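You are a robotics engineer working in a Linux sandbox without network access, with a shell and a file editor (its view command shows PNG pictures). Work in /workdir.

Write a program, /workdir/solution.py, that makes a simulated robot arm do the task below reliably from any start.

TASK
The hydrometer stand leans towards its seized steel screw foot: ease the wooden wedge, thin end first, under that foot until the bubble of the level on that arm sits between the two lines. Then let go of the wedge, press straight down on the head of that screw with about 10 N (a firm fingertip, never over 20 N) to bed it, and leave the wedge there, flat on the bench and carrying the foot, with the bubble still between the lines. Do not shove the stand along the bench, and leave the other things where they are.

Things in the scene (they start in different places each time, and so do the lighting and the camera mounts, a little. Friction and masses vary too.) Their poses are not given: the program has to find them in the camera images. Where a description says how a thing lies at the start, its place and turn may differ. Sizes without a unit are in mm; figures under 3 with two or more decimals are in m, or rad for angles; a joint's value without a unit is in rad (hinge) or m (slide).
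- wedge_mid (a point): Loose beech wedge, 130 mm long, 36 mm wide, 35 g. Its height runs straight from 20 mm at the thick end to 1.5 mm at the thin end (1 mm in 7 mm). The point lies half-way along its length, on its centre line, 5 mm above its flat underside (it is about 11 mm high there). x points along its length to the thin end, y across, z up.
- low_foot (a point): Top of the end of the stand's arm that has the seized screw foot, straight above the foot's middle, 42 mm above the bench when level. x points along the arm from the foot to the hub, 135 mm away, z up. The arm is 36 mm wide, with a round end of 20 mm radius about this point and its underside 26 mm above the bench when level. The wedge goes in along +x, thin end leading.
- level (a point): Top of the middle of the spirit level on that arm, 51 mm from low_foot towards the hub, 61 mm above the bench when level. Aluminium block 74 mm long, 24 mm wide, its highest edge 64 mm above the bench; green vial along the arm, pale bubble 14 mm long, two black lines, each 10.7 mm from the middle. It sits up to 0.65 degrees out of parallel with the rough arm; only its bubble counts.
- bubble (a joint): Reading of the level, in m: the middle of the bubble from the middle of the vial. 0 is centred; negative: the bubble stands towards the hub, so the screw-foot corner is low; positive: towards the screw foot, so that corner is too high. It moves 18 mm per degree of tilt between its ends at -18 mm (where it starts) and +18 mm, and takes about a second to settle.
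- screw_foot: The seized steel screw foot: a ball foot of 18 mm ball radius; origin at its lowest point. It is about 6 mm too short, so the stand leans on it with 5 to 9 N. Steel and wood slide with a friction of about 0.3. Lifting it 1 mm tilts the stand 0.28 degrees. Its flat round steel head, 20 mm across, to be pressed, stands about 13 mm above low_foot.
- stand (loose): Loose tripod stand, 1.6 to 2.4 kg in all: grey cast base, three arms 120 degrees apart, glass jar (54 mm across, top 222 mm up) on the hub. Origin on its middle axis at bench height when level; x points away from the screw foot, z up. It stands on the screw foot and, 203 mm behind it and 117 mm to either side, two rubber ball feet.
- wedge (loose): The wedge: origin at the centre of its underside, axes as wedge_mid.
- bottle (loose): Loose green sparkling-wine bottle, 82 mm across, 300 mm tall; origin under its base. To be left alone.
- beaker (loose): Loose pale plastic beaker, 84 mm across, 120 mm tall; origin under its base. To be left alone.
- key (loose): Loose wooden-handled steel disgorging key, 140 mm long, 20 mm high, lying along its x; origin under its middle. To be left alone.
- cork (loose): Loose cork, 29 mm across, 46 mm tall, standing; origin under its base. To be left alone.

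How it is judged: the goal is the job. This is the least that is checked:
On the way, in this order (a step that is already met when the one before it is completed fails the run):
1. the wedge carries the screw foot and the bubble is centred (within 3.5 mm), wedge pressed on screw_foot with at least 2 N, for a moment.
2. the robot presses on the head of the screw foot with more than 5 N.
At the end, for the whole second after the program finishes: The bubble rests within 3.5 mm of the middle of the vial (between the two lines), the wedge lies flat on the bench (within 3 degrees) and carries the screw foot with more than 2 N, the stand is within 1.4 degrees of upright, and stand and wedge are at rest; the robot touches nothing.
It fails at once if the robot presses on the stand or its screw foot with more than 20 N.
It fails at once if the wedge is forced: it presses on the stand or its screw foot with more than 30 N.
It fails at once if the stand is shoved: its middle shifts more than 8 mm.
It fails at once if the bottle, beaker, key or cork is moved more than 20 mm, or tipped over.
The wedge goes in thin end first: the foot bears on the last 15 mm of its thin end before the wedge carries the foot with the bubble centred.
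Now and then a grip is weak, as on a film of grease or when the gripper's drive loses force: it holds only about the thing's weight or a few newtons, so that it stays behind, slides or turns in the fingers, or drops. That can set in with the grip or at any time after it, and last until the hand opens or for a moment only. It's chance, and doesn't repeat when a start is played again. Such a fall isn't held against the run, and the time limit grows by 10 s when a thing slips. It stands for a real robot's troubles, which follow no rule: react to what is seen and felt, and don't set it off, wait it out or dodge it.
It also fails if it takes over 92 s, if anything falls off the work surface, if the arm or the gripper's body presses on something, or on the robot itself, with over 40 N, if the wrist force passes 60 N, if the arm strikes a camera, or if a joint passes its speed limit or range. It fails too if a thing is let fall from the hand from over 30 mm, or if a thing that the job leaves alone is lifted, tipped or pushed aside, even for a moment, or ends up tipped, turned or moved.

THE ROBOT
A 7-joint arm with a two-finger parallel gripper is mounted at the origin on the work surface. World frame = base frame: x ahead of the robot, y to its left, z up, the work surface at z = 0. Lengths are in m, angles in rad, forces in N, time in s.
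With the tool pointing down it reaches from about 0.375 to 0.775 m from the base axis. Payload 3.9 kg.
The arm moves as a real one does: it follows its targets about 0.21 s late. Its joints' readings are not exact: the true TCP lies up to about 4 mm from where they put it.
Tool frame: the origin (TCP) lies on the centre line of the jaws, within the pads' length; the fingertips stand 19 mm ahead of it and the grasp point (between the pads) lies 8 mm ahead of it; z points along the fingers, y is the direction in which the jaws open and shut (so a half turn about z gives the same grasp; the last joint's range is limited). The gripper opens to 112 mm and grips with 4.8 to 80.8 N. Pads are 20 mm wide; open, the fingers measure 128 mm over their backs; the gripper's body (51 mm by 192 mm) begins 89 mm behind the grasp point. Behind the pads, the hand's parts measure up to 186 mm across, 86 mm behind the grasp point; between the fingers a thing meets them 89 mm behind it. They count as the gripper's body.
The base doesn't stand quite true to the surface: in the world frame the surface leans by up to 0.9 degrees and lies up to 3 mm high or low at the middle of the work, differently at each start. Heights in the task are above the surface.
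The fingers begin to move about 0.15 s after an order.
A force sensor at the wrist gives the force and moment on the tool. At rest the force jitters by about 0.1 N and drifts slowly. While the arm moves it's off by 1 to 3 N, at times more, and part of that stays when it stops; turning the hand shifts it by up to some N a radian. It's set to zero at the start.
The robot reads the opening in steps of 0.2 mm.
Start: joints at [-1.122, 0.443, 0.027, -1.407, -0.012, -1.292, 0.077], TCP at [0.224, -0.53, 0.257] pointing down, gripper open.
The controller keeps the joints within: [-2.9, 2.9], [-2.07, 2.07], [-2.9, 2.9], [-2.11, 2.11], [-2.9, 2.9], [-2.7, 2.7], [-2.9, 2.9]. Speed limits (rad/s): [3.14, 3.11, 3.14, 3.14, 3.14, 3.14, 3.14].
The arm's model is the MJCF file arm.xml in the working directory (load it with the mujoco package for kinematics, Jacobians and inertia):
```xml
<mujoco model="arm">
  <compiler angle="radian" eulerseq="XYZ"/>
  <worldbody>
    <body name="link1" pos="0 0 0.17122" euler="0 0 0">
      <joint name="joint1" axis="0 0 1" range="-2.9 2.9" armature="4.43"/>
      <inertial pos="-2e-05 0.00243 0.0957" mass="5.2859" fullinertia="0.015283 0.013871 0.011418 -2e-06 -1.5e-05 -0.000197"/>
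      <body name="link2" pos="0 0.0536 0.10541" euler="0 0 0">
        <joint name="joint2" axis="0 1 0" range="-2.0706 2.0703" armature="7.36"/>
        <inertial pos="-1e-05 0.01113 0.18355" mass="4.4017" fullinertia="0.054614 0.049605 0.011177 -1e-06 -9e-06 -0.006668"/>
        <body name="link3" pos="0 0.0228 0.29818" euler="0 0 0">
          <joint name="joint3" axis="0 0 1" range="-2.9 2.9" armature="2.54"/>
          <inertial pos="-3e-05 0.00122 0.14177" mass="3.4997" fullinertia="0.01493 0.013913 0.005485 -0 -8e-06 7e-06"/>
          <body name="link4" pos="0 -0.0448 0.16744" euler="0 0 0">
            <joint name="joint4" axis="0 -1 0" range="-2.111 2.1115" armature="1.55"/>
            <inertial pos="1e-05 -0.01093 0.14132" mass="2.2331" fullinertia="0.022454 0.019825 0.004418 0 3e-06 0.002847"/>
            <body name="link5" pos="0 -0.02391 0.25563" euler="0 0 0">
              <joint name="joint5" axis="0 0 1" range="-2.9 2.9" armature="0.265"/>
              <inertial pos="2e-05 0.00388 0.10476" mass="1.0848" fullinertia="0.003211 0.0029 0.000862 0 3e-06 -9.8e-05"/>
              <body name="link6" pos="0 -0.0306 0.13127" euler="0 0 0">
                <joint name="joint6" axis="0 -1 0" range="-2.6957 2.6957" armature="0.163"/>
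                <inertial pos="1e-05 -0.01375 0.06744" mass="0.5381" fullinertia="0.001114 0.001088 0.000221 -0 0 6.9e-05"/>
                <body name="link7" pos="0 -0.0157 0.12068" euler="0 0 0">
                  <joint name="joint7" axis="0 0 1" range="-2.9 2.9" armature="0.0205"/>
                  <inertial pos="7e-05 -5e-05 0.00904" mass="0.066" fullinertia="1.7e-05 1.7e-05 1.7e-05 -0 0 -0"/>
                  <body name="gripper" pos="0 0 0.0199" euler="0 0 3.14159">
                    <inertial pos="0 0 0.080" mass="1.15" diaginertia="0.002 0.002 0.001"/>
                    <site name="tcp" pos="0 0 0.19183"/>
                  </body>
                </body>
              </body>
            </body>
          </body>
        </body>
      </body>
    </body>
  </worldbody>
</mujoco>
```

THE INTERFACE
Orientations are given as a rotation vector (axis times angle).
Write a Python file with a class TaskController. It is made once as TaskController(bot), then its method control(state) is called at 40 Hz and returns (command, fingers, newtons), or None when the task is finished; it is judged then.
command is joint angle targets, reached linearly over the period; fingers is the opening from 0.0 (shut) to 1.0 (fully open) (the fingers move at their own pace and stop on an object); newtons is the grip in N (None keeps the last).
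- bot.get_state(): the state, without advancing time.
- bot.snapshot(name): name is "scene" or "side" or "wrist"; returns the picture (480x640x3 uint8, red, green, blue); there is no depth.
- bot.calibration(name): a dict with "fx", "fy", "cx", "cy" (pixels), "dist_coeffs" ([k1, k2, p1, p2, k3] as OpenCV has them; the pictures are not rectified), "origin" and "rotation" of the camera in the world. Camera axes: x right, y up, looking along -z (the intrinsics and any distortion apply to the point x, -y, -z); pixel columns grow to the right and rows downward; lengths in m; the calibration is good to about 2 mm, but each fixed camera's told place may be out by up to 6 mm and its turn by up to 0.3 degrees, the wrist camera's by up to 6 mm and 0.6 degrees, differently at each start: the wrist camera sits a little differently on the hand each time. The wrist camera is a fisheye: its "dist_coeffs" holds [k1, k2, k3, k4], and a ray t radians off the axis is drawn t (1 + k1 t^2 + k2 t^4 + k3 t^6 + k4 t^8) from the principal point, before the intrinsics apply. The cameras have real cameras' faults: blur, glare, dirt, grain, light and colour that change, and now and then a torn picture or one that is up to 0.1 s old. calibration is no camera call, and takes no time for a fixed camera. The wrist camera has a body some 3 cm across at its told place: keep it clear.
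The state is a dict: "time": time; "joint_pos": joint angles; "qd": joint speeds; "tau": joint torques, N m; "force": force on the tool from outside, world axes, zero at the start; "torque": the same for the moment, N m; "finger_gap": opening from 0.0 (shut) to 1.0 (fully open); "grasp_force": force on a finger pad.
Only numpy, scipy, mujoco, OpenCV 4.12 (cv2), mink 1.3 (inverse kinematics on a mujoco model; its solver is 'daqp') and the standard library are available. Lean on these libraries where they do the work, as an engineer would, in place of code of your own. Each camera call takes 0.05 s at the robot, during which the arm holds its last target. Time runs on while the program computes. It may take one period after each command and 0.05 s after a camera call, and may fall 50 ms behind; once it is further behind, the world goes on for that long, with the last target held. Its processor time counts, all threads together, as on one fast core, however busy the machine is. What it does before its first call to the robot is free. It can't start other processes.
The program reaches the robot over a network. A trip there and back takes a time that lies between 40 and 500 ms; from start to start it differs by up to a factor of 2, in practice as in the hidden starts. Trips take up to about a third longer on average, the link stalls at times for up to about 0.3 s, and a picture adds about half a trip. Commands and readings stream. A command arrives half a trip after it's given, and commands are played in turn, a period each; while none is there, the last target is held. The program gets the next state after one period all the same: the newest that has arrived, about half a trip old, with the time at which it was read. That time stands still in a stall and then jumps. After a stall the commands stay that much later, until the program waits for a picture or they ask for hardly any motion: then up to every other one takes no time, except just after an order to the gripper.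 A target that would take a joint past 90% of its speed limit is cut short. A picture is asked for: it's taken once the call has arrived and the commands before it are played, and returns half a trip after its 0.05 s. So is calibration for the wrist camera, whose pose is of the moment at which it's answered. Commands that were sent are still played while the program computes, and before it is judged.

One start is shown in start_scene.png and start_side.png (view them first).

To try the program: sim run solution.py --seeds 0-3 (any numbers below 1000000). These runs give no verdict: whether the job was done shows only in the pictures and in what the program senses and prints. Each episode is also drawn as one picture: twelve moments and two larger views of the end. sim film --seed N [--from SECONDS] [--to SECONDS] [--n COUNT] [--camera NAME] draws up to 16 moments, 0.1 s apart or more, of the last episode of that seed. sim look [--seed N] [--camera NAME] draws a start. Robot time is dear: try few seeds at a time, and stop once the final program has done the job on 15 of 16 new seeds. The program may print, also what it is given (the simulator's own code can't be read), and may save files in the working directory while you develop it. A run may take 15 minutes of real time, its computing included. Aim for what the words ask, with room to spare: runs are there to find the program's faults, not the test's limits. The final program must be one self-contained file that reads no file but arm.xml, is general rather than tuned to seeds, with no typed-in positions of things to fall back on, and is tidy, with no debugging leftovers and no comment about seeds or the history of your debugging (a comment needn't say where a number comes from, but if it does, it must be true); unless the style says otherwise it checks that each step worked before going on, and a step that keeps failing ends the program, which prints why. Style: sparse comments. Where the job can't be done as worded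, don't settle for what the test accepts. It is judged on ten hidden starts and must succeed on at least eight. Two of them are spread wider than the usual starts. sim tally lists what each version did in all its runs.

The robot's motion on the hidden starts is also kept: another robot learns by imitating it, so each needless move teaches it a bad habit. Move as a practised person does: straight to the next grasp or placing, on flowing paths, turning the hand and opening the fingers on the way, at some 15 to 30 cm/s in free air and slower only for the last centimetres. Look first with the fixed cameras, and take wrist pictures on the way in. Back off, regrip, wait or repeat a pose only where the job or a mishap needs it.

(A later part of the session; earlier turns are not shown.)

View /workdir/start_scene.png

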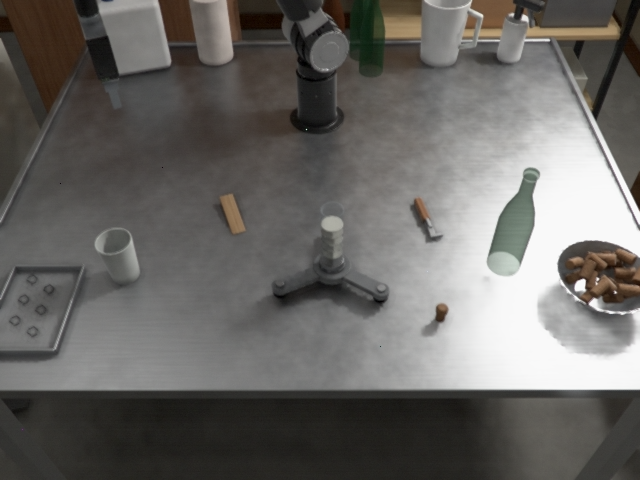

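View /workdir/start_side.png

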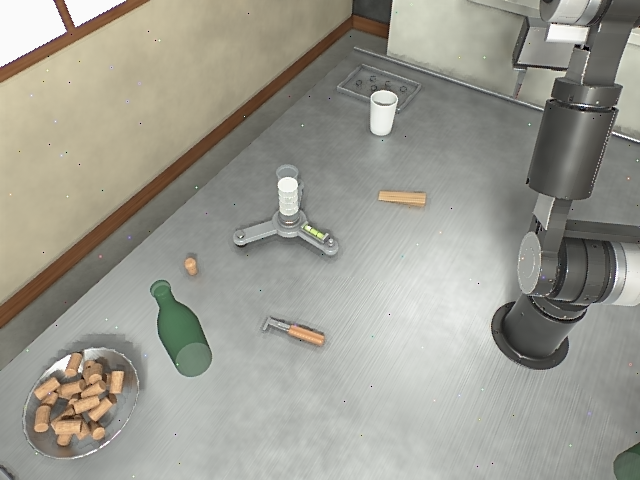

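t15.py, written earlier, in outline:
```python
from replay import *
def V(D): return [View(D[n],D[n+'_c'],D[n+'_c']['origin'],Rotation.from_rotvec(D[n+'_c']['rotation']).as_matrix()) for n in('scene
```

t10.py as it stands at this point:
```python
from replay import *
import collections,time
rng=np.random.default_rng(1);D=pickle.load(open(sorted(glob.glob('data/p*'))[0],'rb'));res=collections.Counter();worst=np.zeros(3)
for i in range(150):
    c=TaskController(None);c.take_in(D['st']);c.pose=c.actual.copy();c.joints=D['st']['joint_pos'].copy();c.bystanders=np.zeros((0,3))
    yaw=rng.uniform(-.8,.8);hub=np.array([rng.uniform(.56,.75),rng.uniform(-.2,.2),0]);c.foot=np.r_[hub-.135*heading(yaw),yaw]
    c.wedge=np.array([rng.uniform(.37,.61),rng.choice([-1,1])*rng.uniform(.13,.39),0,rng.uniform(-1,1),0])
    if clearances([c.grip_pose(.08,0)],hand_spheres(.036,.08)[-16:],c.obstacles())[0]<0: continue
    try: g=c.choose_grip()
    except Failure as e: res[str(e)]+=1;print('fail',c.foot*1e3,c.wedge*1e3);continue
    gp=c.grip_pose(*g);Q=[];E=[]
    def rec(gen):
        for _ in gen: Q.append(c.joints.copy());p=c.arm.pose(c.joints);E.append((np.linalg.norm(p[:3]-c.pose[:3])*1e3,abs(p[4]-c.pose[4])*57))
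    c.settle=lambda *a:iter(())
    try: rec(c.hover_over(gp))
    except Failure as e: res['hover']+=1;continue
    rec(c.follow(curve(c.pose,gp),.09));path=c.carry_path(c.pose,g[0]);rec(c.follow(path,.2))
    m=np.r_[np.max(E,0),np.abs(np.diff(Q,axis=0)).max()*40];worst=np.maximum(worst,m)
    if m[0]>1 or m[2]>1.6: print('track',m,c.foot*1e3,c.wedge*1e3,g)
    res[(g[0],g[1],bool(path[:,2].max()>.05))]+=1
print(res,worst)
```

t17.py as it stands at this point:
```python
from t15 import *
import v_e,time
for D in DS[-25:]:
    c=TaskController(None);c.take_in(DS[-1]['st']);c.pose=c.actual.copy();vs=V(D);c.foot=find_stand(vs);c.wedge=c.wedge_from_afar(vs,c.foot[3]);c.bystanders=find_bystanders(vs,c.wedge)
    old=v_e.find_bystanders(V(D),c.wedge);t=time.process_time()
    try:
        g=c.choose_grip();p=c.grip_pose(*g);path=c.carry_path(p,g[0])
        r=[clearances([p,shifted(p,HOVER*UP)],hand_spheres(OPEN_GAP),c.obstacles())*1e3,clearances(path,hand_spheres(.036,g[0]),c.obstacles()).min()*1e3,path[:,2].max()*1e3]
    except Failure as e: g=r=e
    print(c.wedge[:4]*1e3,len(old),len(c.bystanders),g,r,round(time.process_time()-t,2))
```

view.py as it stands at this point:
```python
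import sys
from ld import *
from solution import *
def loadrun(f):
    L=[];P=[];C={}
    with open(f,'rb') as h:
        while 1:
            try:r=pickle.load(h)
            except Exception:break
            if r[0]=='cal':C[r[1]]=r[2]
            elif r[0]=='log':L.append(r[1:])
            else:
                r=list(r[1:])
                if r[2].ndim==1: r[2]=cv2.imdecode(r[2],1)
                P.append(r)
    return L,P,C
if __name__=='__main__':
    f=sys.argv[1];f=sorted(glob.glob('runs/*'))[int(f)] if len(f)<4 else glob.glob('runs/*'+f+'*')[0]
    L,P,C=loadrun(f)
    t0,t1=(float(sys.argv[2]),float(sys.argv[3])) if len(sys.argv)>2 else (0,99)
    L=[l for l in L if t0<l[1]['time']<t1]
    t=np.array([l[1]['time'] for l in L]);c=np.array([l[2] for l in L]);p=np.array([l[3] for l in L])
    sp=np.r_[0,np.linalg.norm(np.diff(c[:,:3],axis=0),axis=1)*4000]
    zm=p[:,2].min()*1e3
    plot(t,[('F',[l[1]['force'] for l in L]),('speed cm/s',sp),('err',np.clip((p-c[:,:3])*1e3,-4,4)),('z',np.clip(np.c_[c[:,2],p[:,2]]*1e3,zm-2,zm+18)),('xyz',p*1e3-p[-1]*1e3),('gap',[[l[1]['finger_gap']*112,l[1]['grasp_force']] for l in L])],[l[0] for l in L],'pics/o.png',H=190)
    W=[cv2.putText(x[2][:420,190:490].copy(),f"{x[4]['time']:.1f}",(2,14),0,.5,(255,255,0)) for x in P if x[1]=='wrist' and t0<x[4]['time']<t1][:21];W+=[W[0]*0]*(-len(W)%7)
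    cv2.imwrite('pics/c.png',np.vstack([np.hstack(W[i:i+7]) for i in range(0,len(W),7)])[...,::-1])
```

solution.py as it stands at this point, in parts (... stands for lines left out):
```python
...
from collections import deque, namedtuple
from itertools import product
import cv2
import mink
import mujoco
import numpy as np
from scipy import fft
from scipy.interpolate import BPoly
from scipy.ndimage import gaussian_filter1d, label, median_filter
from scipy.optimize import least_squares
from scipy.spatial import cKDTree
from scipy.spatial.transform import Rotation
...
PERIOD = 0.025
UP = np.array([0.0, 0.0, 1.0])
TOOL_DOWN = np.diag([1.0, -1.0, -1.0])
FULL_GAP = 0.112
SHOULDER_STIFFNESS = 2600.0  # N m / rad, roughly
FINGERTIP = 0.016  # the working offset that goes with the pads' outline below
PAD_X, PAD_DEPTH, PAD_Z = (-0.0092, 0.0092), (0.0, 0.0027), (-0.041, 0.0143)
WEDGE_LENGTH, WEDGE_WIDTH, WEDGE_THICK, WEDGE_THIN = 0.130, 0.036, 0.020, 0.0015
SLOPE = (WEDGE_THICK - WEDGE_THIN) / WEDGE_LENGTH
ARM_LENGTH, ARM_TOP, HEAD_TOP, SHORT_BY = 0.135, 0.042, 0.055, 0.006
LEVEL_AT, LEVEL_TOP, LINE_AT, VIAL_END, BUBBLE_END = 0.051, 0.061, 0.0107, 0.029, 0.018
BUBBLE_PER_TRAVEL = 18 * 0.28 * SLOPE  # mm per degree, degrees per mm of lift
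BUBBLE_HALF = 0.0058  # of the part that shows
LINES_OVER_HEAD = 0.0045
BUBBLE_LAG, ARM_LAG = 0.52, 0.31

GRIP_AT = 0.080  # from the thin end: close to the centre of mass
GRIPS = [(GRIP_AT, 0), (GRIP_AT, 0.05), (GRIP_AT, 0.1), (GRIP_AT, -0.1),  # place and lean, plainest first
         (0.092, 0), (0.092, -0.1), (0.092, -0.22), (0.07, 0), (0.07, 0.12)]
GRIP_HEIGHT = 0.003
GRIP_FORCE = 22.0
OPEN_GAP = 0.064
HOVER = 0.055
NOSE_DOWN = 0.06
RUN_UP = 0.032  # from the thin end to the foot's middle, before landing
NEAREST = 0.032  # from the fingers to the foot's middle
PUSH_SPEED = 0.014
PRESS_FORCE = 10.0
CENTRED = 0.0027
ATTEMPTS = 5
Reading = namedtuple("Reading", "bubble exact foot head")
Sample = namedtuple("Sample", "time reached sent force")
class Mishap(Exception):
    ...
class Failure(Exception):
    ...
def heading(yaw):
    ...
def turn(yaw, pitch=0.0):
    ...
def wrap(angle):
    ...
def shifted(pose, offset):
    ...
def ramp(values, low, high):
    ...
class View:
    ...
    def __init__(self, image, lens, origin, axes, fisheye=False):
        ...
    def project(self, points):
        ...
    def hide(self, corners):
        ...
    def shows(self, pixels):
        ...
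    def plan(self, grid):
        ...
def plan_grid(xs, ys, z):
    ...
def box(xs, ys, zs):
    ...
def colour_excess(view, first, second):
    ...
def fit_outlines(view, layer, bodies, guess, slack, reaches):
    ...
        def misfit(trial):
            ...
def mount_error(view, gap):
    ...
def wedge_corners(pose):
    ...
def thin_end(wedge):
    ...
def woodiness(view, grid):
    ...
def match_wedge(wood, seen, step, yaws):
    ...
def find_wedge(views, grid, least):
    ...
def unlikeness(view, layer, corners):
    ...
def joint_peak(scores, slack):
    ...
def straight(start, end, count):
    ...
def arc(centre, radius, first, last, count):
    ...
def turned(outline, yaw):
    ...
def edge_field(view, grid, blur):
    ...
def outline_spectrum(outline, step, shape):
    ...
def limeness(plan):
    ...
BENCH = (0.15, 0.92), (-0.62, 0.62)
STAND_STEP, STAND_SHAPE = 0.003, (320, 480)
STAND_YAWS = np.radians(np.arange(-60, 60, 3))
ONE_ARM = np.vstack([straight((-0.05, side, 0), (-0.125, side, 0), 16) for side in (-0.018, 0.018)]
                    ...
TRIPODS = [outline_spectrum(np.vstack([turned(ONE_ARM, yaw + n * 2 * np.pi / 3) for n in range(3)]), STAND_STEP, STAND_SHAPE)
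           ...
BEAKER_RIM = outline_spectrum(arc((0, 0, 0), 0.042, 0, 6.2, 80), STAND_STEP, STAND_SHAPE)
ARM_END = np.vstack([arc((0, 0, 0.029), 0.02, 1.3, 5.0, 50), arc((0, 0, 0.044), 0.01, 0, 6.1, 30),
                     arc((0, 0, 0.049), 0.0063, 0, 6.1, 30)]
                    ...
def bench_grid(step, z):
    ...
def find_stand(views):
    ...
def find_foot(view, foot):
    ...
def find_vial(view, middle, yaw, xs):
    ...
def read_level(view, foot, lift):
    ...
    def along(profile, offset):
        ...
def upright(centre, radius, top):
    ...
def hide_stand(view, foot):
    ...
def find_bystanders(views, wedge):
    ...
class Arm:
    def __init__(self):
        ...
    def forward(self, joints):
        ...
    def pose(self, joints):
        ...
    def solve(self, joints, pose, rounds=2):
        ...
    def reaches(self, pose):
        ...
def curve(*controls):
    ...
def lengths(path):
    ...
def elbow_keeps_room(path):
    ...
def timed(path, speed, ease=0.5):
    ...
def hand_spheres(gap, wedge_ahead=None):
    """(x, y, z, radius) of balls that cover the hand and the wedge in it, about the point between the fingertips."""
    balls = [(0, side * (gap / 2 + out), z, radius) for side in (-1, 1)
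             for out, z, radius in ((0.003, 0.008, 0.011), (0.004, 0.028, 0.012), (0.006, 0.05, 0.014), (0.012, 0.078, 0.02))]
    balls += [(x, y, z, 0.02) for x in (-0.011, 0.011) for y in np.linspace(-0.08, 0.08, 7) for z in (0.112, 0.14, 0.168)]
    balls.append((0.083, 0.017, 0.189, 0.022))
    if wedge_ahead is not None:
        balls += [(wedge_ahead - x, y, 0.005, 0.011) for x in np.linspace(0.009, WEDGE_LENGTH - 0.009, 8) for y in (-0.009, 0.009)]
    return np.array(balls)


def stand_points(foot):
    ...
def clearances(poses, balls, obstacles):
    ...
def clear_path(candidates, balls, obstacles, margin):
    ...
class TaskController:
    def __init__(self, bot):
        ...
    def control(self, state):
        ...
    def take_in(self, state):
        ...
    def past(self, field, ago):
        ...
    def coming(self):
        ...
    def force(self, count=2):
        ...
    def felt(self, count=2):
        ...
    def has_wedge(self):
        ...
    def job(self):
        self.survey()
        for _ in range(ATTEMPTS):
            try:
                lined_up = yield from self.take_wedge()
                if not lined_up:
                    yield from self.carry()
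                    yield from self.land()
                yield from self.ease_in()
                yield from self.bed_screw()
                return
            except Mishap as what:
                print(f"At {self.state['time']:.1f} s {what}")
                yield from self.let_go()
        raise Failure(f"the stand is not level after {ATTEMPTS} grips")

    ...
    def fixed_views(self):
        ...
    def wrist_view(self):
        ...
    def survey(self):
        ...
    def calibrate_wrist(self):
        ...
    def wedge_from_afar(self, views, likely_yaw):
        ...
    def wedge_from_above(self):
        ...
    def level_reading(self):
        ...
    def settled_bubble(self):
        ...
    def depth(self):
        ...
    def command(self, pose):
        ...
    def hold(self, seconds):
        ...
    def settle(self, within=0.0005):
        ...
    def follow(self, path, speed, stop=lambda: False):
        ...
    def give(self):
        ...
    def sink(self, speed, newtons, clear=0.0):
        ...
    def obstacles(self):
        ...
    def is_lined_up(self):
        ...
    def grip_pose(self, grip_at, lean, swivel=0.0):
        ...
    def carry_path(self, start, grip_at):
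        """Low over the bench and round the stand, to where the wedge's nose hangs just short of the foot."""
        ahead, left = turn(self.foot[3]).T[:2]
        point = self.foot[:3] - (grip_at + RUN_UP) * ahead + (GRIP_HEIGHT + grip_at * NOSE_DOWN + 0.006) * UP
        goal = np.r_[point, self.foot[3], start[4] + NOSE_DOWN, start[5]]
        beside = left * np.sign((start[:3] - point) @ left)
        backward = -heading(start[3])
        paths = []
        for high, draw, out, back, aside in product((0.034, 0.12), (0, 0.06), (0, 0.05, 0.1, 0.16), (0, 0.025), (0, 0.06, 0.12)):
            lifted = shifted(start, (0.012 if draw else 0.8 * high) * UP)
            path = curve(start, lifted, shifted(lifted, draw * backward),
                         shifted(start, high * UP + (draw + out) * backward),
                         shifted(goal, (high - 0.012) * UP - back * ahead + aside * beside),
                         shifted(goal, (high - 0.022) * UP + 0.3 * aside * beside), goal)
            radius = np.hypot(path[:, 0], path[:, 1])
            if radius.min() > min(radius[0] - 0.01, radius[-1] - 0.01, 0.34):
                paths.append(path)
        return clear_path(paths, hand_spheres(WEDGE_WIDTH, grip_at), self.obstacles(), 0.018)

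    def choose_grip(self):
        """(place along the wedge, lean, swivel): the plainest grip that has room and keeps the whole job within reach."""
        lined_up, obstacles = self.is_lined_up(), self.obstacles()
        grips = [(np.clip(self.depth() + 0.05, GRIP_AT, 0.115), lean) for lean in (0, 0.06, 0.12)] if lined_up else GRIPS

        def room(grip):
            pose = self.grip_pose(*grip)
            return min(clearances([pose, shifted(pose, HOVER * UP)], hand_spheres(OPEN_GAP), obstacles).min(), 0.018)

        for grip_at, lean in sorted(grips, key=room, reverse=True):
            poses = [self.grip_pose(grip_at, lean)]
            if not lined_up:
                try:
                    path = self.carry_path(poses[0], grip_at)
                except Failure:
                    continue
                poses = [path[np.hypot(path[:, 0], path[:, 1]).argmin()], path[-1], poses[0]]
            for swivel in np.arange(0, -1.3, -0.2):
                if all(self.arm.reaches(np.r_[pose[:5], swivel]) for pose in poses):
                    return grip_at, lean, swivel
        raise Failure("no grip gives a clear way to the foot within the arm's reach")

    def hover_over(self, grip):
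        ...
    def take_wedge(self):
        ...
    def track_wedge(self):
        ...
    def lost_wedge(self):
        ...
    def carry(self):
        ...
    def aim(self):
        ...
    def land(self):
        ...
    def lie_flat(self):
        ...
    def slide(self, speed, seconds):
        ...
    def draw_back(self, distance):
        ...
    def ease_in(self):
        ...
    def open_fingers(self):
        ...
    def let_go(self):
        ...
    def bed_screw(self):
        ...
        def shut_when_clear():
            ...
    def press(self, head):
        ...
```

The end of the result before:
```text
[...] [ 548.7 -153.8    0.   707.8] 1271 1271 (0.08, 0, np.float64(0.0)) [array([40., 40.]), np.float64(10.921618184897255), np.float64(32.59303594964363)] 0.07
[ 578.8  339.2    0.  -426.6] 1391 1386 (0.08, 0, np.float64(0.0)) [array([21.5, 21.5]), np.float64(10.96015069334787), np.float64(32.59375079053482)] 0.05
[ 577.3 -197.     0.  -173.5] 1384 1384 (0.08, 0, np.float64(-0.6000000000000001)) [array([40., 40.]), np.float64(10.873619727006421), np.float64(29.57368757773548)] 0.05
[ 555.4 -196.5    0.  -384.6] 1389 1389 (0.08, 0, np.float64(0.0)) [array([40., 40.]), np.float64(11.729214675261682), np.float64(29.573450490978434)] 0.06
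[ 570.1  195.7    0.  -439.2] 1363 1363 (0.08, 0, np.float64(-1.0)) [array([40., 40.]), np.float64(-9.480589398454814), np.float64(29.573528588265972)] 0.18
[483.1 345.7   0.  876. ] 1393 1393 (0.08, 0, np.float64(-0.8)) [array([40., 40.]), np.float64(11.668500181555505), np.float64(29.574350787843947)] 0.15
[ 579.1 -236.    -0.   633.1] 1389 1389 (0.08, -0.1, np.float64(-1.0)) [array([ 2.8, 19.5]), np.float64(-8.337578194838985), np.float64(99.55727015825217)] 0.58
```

```bash
cd /workdir && cat > t18.py <<'E'
from t15 import *
D=DS[-1]
c=TaskController(None);c.take_in(DS[-1]['st']);c.pose=c.actual.copy();vs=V(D);c.foot=find_stand(vs);c.wedge=c.wedge_from_afar(vs,c.foot[3]);c.bystanders=find_bystanders(vs,c.wedge)
for g in GRIPS+[(.105,0),(.105,-.1),(.112,0)]:
    p=c.grip_pose(*g);room=clearances([p,shifted(p,HOVER*UP)],hand_spheres(OPEN_GAP),c.obstacles())*1e3
    b=hand_spheres(OPEN_GAP);w=np.argmin([clearances([p],x[None],c.obstacles())[0] for x in b])
    try: path=c.carry_path(p,g[0])
    except Failure: print(g,room,'nopath');continue
    poses=[path[np.hypot(path[:,0],path[:,1]).argmin()],path[-1],p]
    print(g,room,b[w]*1e3,[round(s,1) for s in np.arange(0,-1.5,-.2) if all(c.arm.reaches(np.r_[q[:5],s]) for q in poses)],clearances(path[::8],hand_spheres(.036,g[0]),c.obstacles())*1e3,path[:,2].max())
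E
python t18.py; sed -n '/def land/,/def ease_in/p' solution.py
```

```text
(0.08, 0) [-0.7 10.3] [ 83.  17. 189.  22.] [np.float64(-0.6), np.float64(-0.8), np.float64(-1.0), np.float64(-1.2), np.float64(-1.4)] [-1.2 -2.8 -4.6  4.1 23.4 30.2 40.  40.  40.  40.  40.  28.2 19.5 13.4 10.9 12.1] 0.029573405696158288
(0.08, 0.05) [-0.4  8.1] [ 83.  17. 189.  22.] [np.float64(-0.4), np.float64(-0.6), np.float64(-0.8), np.float64(-1.0), np.float64(-1.2), np.float64(-1.4)] [-2.6 -1.6 -1.6  4.9 18.2 27.2 36.4 40.  40.  40.  40.  40.  34.8 20.8 12.6 13.5] 0.029774099343141913
(0.08, 0.1) [1.5 6.8] [ 83.  17. 189.  22.] [np.float64(-0.4), np.float64(-0.6), np.float64(-0.8), np.float64(-1.0), np.float64(-1.2), np.float64(-1.4)] [-3.2 -2.  -1.1  0.8 11.3 28.3 36.7 40.  40.  40.  40.  40.  34.9 21.4 14.  15.5] 0.02997607611926496
(0.08, -0.1) [ 2.8 19.5] [ 83.  17. 189.  22.] [np.float64(-1.0), np.float64(-1.2), np.float64(-1.4)] [-3.4 -7.9 -6.3  4.5 24.  40.  40.  40.  40.  40.  40.  40.  39.3 29.4 15.6 11.2] 0.09955727015825216
(0.092, 0) [ 1.7 11.9] [ 83.  17. 189.  22.] [np.float64(-0.8), np.float64(-1.0), np.float64(-1.2), np.float64(-1.4)] [-1.2 -2.8 -4.6  4.  24.1 29.  40.  40.  40.  40.  39.7 27.8 19.2 13.3 11.  12.1] 0.030014888194923723
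(0.092, -0.1) [ 9.4 23.8] [ 83.  17. 189.  22.] [np.float64(-1.4)] [-4.6 -8.6 -8.1  4.7 20.  27.8 40.  40.  40.  40.  38.3 24.7 14.6 10.2 10.4 11.3] 0.030405229561647776
(0.092, -0.22) [25.1 40. ] [ 83.  17. 189.  22.] [] [-7.7 -7.6 -6.5 -4.6  8.4 19.7 28.9 40.  40.  40.  39.6 30.1 23.2 17.4 13.5 12.8] 0.03089641695601054
(0.07, 0) [ 0.3 11. ] [ 83.  17. 189.  22.] [np.float64(-0.6), np.float64(-0.8), np.float64(-1.0), np.float64(-1.2), np.float64(-1.4)] [-1.2 -2.8 -4.6  4.  15.2 30.9 40.  40.  40.  40.  40.  28.5 19.7 13.4 10.9 12. ] 0.02921449469836652
(0.07, 0.12) [-0.7 -1. ] [ 11.   53.3 168.   20. ] [np.float64(-0.2), np.float64(-0.4), np.float64(-0.6), np.float64(-0.8), np.float64(-1.0), np.float64(-1.2), np.float64(-1.4)] [-3.2 -2.   0.4 -1.9  4.  18.4 35.9 40.  40.  40.  40.  40.  35.1 21.5 14.1 15.6] 0.02971118609174442
(0.105, 0) [ 6.1 15.1] [ 83.  17. 189.  22.] [np.float64(-1.0), np.float64(-1.2), np.float64(-1.4)] [-1.2 -2.8 -4.6  4.  20.3 29.3 40.  40.  40.  40.  39.3 27.4 18.9 13.2 11.  12.1] 0.030502110306121537
(0.105, -0.1) [16.9 29.2] [ 83.  17. 189.  22.] [] [-5.9 -9.6 -6.8  4.8 17.6 29.5 40.  40.  40.  40.  39.6 27.7 19.3 13.6 11.4 11.4] 0.03087999076474539
(0.112, 0) [10.3 18.4] [ 83.  17. 189.  22.] [np.float64(-1.0), np.float64(-1.2), np.float64(-1.4)] [-1.2 -2.8 -4.6  3.9 18.4 29.  40.  40.  40.  40.  39.1 27.2 18.8 13.1 11.  12.1] 0.030766790813313336
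    def land(self):
        """Glide forward and down until the nose meets the bench and the wedge lies flat."""
        self.aim()
        self.free_force = self.force(4)
        ahead, left = turn(self.pose[3]).T[:2]
        aside = (self.foot[:3] - thin_end(self.wedge)) @ left
        run = -self.depth() - 0.012
        floor = self.pose[2] - 0.026
        touched = False
        while self.felt()[2] < 4.5:
            if self.lost_wedge():
                raise Mishap("the wedge slipped out of the fingers")
            if self.pose[2] < floor:
                raise Mishap("the wedge found no bench to rest on")
            touched = touched or self.felt(3)[2] > 1.2
            down = self.sink(0.004, 11) if touched else self.sink(0.007, 25)
            forward = np.clip(run / 0.8, 0.001, 0.016) * PERIOD * self.fresh
            sideways = np.clip(aside / 0.25, -0.02, 0.02) * PERIOD
            run, aside = run - forward, aside - sideways
            self.command(shifted(self.pose, forward * ahead + sideways * left + down * UP))
            yield
        self.command(shifted(self.pose, max(self.actual[2] - self.pose[2] - 8 * self.give(), 0) * UP))
        self.lie_flat()

    def lie_flat(self):
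        """Note that the wedge now lies flat in the fingers, which also gives the bench's height here."""
        offset, lean = self.in_hand
        hand = self.actual
        level = turn(0, lean) @ offset
        self.in_hand = turn(0, hand[4]).T @ level, hand[4]
        self.track_wedge()
        self.foot[2] = self.wedge[2]

    def slide(self, speed, seconds):
        """Push the wedge on, keeping it lightly pressed to the bench."""
        ahead = heading(self.pose[3])
        for _ in range(round(seconds / PERIOD)):
            if self.lost_wedge():
                raise Mishap("the wedge slipped out of the fingers")
            felt = self.felt()
            if -felt @ ahead > 15 + 0.5 * max(felt[2], 0):
                raise Mishap("the wedge jammed")
            rise = np.clip(0.00018 * (felt[2] - 3), -0.0012, 0.35 * speed)
            self.command(shifted(self.pose, (speed * ahead + rise * UP) * PERIOD * self.fresh))
            yield

    def draw_back(self, distance):
        """Ease the wedge out with its heel a little raised, then lay it flat again."""
        ahead = heading(self.pose[3])
        start = self.actual[:3]
        for _ in range(round(6 / PERIOD)):
            if (start - self.actual[:3]) @ ahead > distance:
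                break
            rise = 0.008 if self.felt()[2] > 0 else 0.0
            self.command(shifted(self.pose, (rise * UP - 0.008 * ahead * (rise == 0)) * PERIOD * self.fresh))
            yield
        for _ in range(round(6 / PERIOD)):
            if self.felt()[2] > 4.5:
                break
            self.command(shifted(self.pose, (0.003 * ahead - 0.003 * UP) * PERIOD * self.fresh))
            yield

    def ease_in(self):
```

```bash
cd /workdir && python t10.py | tail -5; python - <<'E'
s=open('solution.py').read()
def R(a,b):
    global s
    assert s.count(a)==1,a
    s=s.replace(a,b)
R('''        balls += [(wedge_ahead - x, y, 0.005, 0.011) for x in np.linspace(0.009, WEDGE_LENGTH - 0.009, 8) for y in (-0.009, 0.009)]
''','''        for x in np.linspace(0.004, WEDGE_LENGTH - 0.009, 11):
            top = WEDGE_THIN + SLOPE * x - GRIP_HEIGHT
            radius = max(top / 2, 0.004) + 0.002
            balls += [(wedge_ahead - x, side * (0.02 - radius), top + 0.002 - radius, radius) for side in (-1, 1)]
''')
R("(0.07, 0), (0.07, 0.12)]","(0.07, 0), (0.07, 0.12), (0.11, 0), (0.11, -0.08)]")
R("np.arange(0, -1.3, -0.2)","np.arange(0, -1.5, -0.2)")
open('solution.py','w').write(s)
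E
python t17.py | cut -c1-200; python t18.py | sed 's/np.float64//g' | tail -6; python t10.py | tail -8
```

```text
track [0.3 0.1 2. ] [ 603.5 -156.     0.   741.1] [ 401.7  230.5    0.  -321.6    0. ] (0.08, 0, np.float64(-1.0))
track [0.3 0.1 2.1] [494.4 -47.4   0.  758.6] [ 379.2  153.8    0.  -580.     0. ] (0.08, 0, np.float64(-1.0))
track [0.  0.  1.6] [ 476.2  154.1    0.  -343.7] [539.2 168.1   0.  723.4   0. ] (0.092, -0.22, np.float64(-0.8))
track [0.1 0.  1.8] [ 526.6  267.8    0.  -784.5] [559.9 230.6   0.  716.    0. ] (0.092, -0.22, np.float64(0.0))
Counter({(0.08, 0, False): 136, (0.08, 0, True): 2, (0.092, -0.22, True): 2, (0.08, -0.1, False): 1, (0.07, 0, True): 1, (0.08, -0.1, True): 1, (0.092, -0.22, False): 1}) [0.3 0.1 2.1]
[ 489.3 -330.4    0.  -663.4] 1423 1420 (0.08, 0, np.float64(-0.4)) [array([40., 40.]), np.float64(16.012460544443766), np.float64(29.57381725458838)] 0.13
[ 559.1 -221.1    0.  -348.1] 1469 1469 (0.08, 0, np.float64(0.0)) [array([40., 40.]), np.float64(15.948124268862516), np.float64(29.574053676711134)] 0.12
[ 489.2 -330.4    0.  -656.4] 1421 1415 (0.08, 0, np.float64(-0.4)) [array([40., 40.]), np.float64(16.0141631144785), np.float64(29.57384600341907)] 0.15
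[545.2 276.1   0.  289.2] 1509 1509 (0.08, 0, np.float64(-1.0)) [array([40., 40.]), np.float64(16.01351948704462), np.float64(29.57406309126838)] 0.22
[ 508.6 -314.9    0.   126.1] 1364 1364 (0.08, 0, np.float64(0.0)) [array([40., 40.]), np.float64(16.330577108350468), np.float64(32.59409278109385)] 0.06
[586.  269.6   0.   15.8] 1454 1454 (0.08, 0, np.float64(0.0)) [array([40., 40.]), np.float64(16.09183615269579), np.float64(32.594295183174786)] 0.07
[ 441.1 -242.3    0.   691.6] 1353 1353 (0.08, 0, np.float64(-0.2)) [array([40., 40.]), np.float64(16.09008743227227), np.float64(32.593823947868586)] 0.06
[ 401.2 -297.9    0.  -259.9] 1353 1353 (0.08, 0, np.float64(-0.2)) [array([40., 40.]), np.float64(16.1114403574988), np.float64(32.59391070539223)] 0.06
[ 527.2  201.4    0.  -483.2] 1354 1354 (0.08, 0, np.float64(-0.4)) [array([32.8, 40. ]), np.float64(16.437638364716076), np.float64(32.59410256443534)] 0.14
[ 413.4  212.8    0.  -501.2] 1371 1370 (0.08, 0, np.float64(0.0)) [array([40., 40.]), np.float64(16.54808476571492), np.float64(32.59406974924223)] 0.05
[ 452.8 -235.6    0.    16.5] 1459 1458 (0.08, 0, np.float64(-0.4)) [array([40., 40.]), np.float64(16.646087946672562), np.float64(32.59359317045823)] 0.05
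[ 519.9 -320.4    0.  -809.1] 1358 1358 (0.08, 0, np.float64(-0.4)) [array([40., 40.]), np.float64(16.062777272198062), np.float64(29.57352495921918)] 0.06
[479.7 185.9   0.   -1.5] 1387 1387 (0.08, 0, np.float64(-0.6000000000000001)) [array([40., 40.]), np.float64(16.0827943499513), np.float64(29.57427446792079)] 0.07
[ 516.6 -381.7    0.  -187.3] 1399 1399 (0.08, 0, np.float64(-1.0)) [array([40., 40.]), np.float64(15.941499567635166), np.float64(29.573855846715695)] 0.19
[571.2 355.6   0.  432.9] 1406 1406 (0.08, 0, np.float64(-0.4)) [array([24.1, 31.2]), np.float64(15.965894605110407), np.float64(29.57433249563484)] 0.07
[ 486.9  144.     0.  -596. ] 1358 1358 (0.08, 0, np.float64(0.0)) [array([40., 40.]), np.float64(16.019133323605868), np.float64(32.59354490068155)] 0.06
[468.3 369.9   0.  -98.1] 1510 1510 (0.08, 0, np.float64(-0.6000000000000001)) [array([40., 40.]), np.float64(15.983393730764032), np.float64(32.59396547199052)] 0.16
[557.9 275.7   0.  535. ] 1399 1399 (0.08, 0, np.float64(0.0)) [array([39.7, 39.7]), np.float64(15.96766331038027), np.float64(29.574202769569638)] 0.16
[ 548.7 -153.8    0.   707.8] 1271 1271 (0.08, 0, np.float64(0.0)) [array([40., 40.]), np.float64(15.88795606604554), np.float64(32.59303594964363)] 0.13
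[ 578.8  339.2    0.  -426.6] 1391 1386 (0.08, 0, np.float64(0.0)) [array([21.5, 21.5]), np.float64(16.03331798647928), np.float64(32.59375079053482)] 0.06
[ 577.3 -197.     0.  -173.5] 1384 1384 (0.08, 0, np.float64(-0.6000000000000001)) [array([40., 40.]), np.float64(15.92276280985603), np.float64(29.57368757773548)] 0.07
[ 555.4 -196.5    0.  -384.6] 1389 1389 (0.08, 0, np.float64(0.0)) [array([40., 40.]), np.float64(16.001952739854094), np.float64(29.573450490978434)] 0.06
[ 570.1  195.7    0.  -439.2] 1363 1363 (0.08, 0, np.float64(-1.0)) [array([40., 40.]), np.float64(0.30714047331897865), np.float64(29.573528588265972)] 0.35
[483.1 345.7   0.  876. ] 1393 1393 (0.08, 0, np.float64(-1.0)) [array([40., 40.]), np.float64(15.999858353787594), np.float64(29.574350787843947)] 0.23
[ 579.1 -236.    -0.   633.1] 1389 1389 (0.092, -0.1, np.float64(-1.4000000000000001)) [array([ 9.4, 23.8]), np.float64(-3.2279375093104155), np.float64(30.405229561647776)] 0.74
(0.07, 0.12) [-0.7 -1. ] [ 11.   53.3 168.   20. ] [(-0.2), (-0.4), (-0.6), (-0.8), (-1.0), (-1.2), (-1.4)] [-0.7  1.1  0.5 -1.7  4.  17.8 34.5 40.  40.  40.  40.  40.  32.7 22.7 21.  24.3] 0.02971118609174442
(0.11, 0) [ 9.1 17.4] [ 83.  17. 189.  22.] [(-1.0), (-1.2), (-1.4)] [-1.1 -2.3  1.   7.4 18.5 26.1 39.6 40.  40.  40.  40.  39.7 28.  18.7 15.8 20.2] 0.030691167811258538
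(0.11, -0.08) [17.6 28.8] [ 83.  17. 189.  22.] [] [ 0.1 -1.7  0.1  3.9 15.5 25.5 40.  40.  40.  40.  40.  40.  32.3 18.5 11.7 15. ] 0.030987014464226536
(0.105, 0) [ 6.1 15.1] [ 83.  17. 189.  22.] [(-1.0), (-1.2), (-1.4)] [-1.1 -2.3  1.   7.4 18.6 26.1 39.3 40.  40.  40.  40.  39.8 28.1 18.8 15.8 20.2] 0.030502110306121537
(0.105, -0.1) [16.9 29.2] [ 83.  17. 189.  22.] [] [-0.4 -2.7  9.7 18.1 18.3 18.7 24.4 35.5 40.  40.  40.  40.  32.9 24.1 14.  14.3] 0.11245706139181982
(0.112, 0) [10.3 18.4] [ 83.  17. 189.  22.] [(-1.0), (-1.2), (-1.4)] [-1.1 -2.3  1.   7.4 18.5 26.1 39.9 40.  40.  40.  40.  39.6 28.  18.7 15.8 20.2] 0.030766790813313336
track [0.1 0.  1.6] [488.1 -85.2   0.  723.2] [ 404.6  201.8    0.  -731.7    0. ] (0.08, 0, np.float64(-1.0))
track [0.3 0.1 2. ] [ 603.5 -156.     0.   741.1] [ 401.7  230.5    0.  -321.6    0. ] (0.08, 0, np.float64(-1.0))
track [0.3 0.1 2.1] [494.4 -47.4   0.  758.6] [ 379.2  153.8    0.  -580.     0. ] (0.08, 0, np.float64(-1.0))
track [0.  0.  1.9] [ 476.2  154.1    0.  -343.7] [539.2 168.1   0.  723.4   0. ] (0.092, -0.22, np.float64(-0.8))
track [0.1 0.  1.8] [ 526.6  267.8    0.  -784.5] [559.9 230.6   0.  716.    0. ] (0.092, -0.22, np.float64(0.0))
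Counter({(0.08, 0, False): 137, (0.092, -0.22, True): 2, (0.08, -0.1, False): 1, (0.08, 0, True): 1, (0.07, 0, True): 1, (0.092, 0, False): 1, (0.092, -0.1, True): 1, (0.07, 0, False): 1, (0.11, -0.08, False): 1}) [0.3 0.1 2.1]
```

```bash
cd /workdir && sed -i 's/np.arange(0, -1.5, -0.2)/np.arange(0, -1.3, -0.2)/; s/(0.012 if draw else/(0.009 if draw else/' solution.py && python t17.py | tail -3 | cut -c1-200; cat solution.py dbg_tail.py > dbg.py; sim run dbg.py --seeds 309; python view.py -1 2 14
```

```text
[ 570.1  195.7    0.  -439.2] 1363 1363 (0.08, 0, np.float64(-1.0)) [array([40., 40.]), np.float64(1.0925609810972141), np.float64(29.183225301051014)] 0.34
[483.1 345.7   0.  876. ] 1393 1393 (0.08, 0, np.float64(-1.0)) [array([40., 40.]), np.float64(16.000150918270215), np.float64(29.184011321652687)] 0.22
[ 579.1 -236.    -0.   633.1] 1389 1389 (0.11, 0, np.float64(-1.0)) [array([ 9.1, 17.4]), np.float64(-3.369088696115139), np.float64(30.343570485023893)] 0.88
seed 309: ran (11.32 s, 1.84 s of it while the program computed)
  peaks (forces smoothed over 0.04 s; joint_speed as a share of its limit): {'wrist_N': 2.88, 'joint_speed': 0.32}
  printed:
    /workdir/runs/r1799222957410690719.pk
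    Stopped: the wrist camera cannot make out the screw foot
    hover_over@0.0 take_wedge@4.2 carry@6.8 @9.6
    reads 
seed 309 drawn, picture: /workdir/pics/film_80_309.png
1 run
```

View /workdir/pics/film_80_309.png

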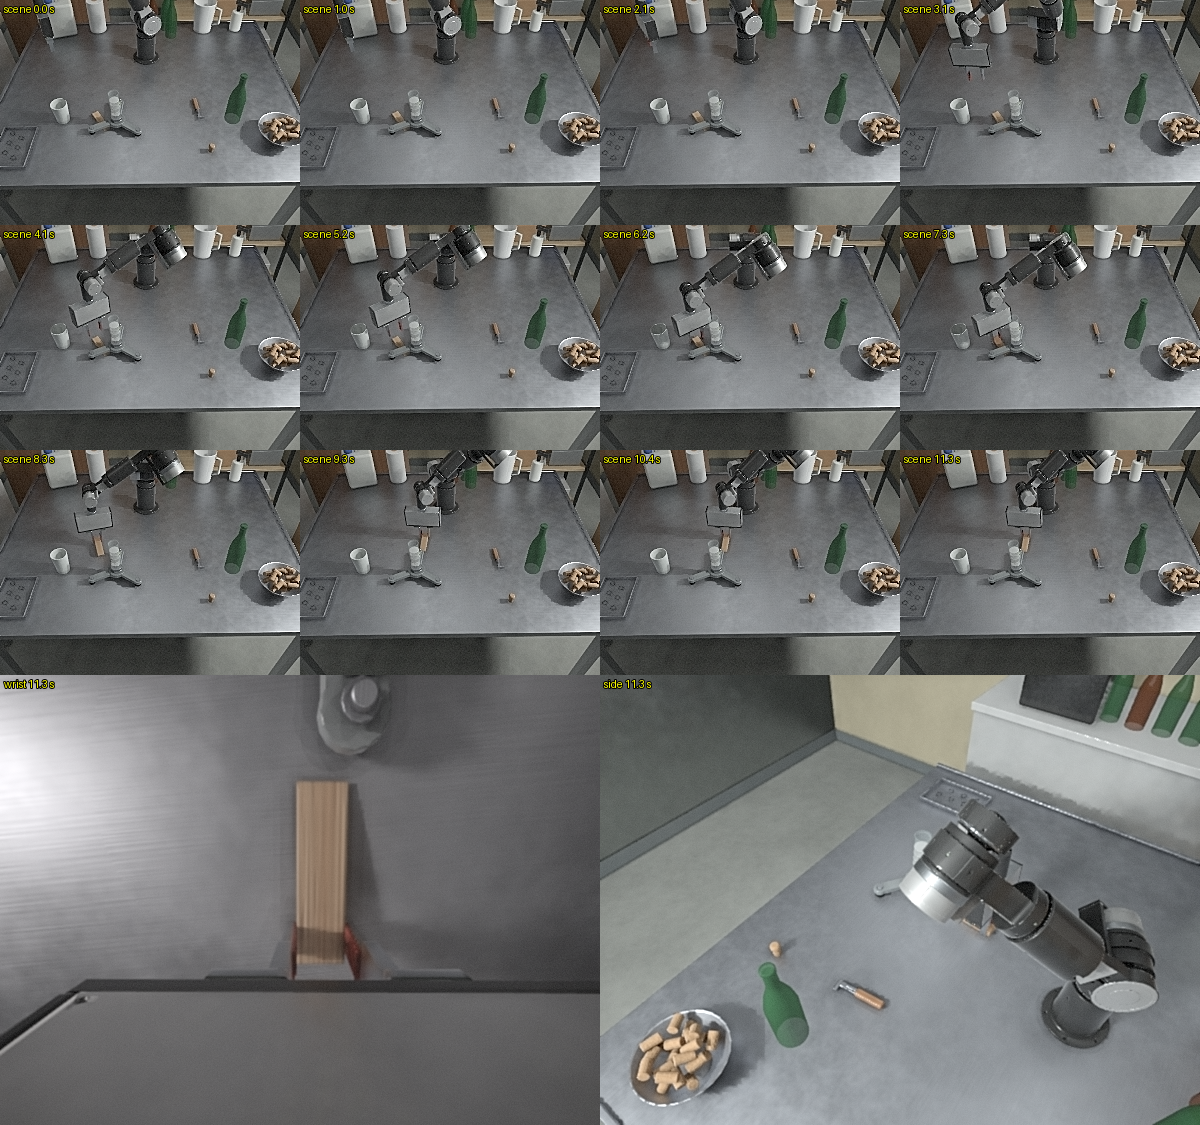

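```bash
cd /workdir && python - <<'E'
s=open('solution.py').read()
def R(a,b):
    global s
    assert s.count(a)==1,a
    s=s.replace(a,b)
R("(0.07, 0), (0.07, 0.12), (0.11, 0), (0.11, -0.08)]\n","(0.07, 0), (0.07, 0.12)]\nHEEL_AT = 0.11  # only for fetching it out of a tight spot: from there the camera cannot see the level\n")
R('''                    yield from self.carry()
''','''                    yield from self.carry()
                    if self.grip_at == HEEL_AT:
                        yield from self.let_go()
                        continue
''')
R('''if lined_up else GRIPS

''','''if lined_up else GRIPS
        if not lined_up and np.linalg.norm(thin_end(self.wedge) - self.foot[:3]) > 2 * RUN_UP:
            grips = grips + [(HEEL_AT, 0), (HEEL_AT, -0.08)]

''')
R('''            return min(clearances([pose, shifted(pose, HOVER * UP)], hand_spheres(OPEN_GAP), obstacles).min(), 0.018)
''','''            least = min(clearances([pose, shifted(pose, HOVER * UP)], hand_spheres(OPEN_GAP), obstacles).min(), 0.018)
            return least / 2 if grip[0] == HEEL_AT else least
''')
open('solution.py','w').write(s)
E
sed -i 's/return least \/ 2 if grip\[0\] == HEEL_AT else least/return min(least \/ 2, least) if grip[0] == HEEL_AT else least/' solution.py
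python t17.py | tail -3 | cut -c1-200; cat solution.py dbg_tail.py > dbg.py; sim run dbg.py --seeds 309; python view.py -1 2 24
```

```text
[ 570.1  195.7    0.  -439.2] 1363 1363 (0.08, 0, np.float64(-1.0)) [array([40., 40.]), np.float64(1.0925609810972141), np.float64(29.183225301051014)] 0.32
[483.1 345.7   0.  876. ] 1393 1393 (0.08, 0, np.float64(-1.0)) [array([40., 40.]), np.float64(16.000150918270215), np.float64(29.184011321652687)] 0.21
[ 579.1 -236.    -0.   633.1] 1389 1389 (0.11, 0, np.float64(-1.0)) [array([ 9.1, 17.4]), np.float64(-3.369088696115139), np.float64(30.343570485023893)] 0.85
seed 309: ran (24.25 s, 1.87 s of it while the program computed)
  peaks (forces smoothed over 0.04 s; joint_speed as a share of its limit): {'wrist_N': 13.13, 'joint_speed': 0.32}
  printed:
    /workdir/runs/r1799223017535536533.pk
    mount [  79.5  -15.4 -175.8] aim shift [  0.6 -14.4   0.    0. ] foot [ 0.463 -0.146 -0.005 -0.105] posture [-0.04 -1.  ]
    bench -4.6 -> -1.4
    head err -0.0 off [-1.3 -1. ] press 11.0 stand moved [0.4 2.4]
    Done: the screw is bedded and the bubble rests at +0.1 mm
    hover_over@0.0 take_wedge@4.2 carry@6.8 land@9.6 ease_in@11.7 open_fingers@16.8 bed_screw@17.3 settled_bubble@18.7 press@18.9 bed_screw@21.6 settled_bubble@22.5 @22.8
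    reads  5.1:<-2.7 10.2:<-6.0 11.6:<-8.2 14.8:-11.1 19.4:-8.0 24.2:-3.8 27.6:-1.0 27.6:-0.0 26.9:0.3 27.2:0.2 27.3:-0.1 27.3:0.1
seed 309 drawn, picture: /workdir/pics/film_81_309.png
1 run
```

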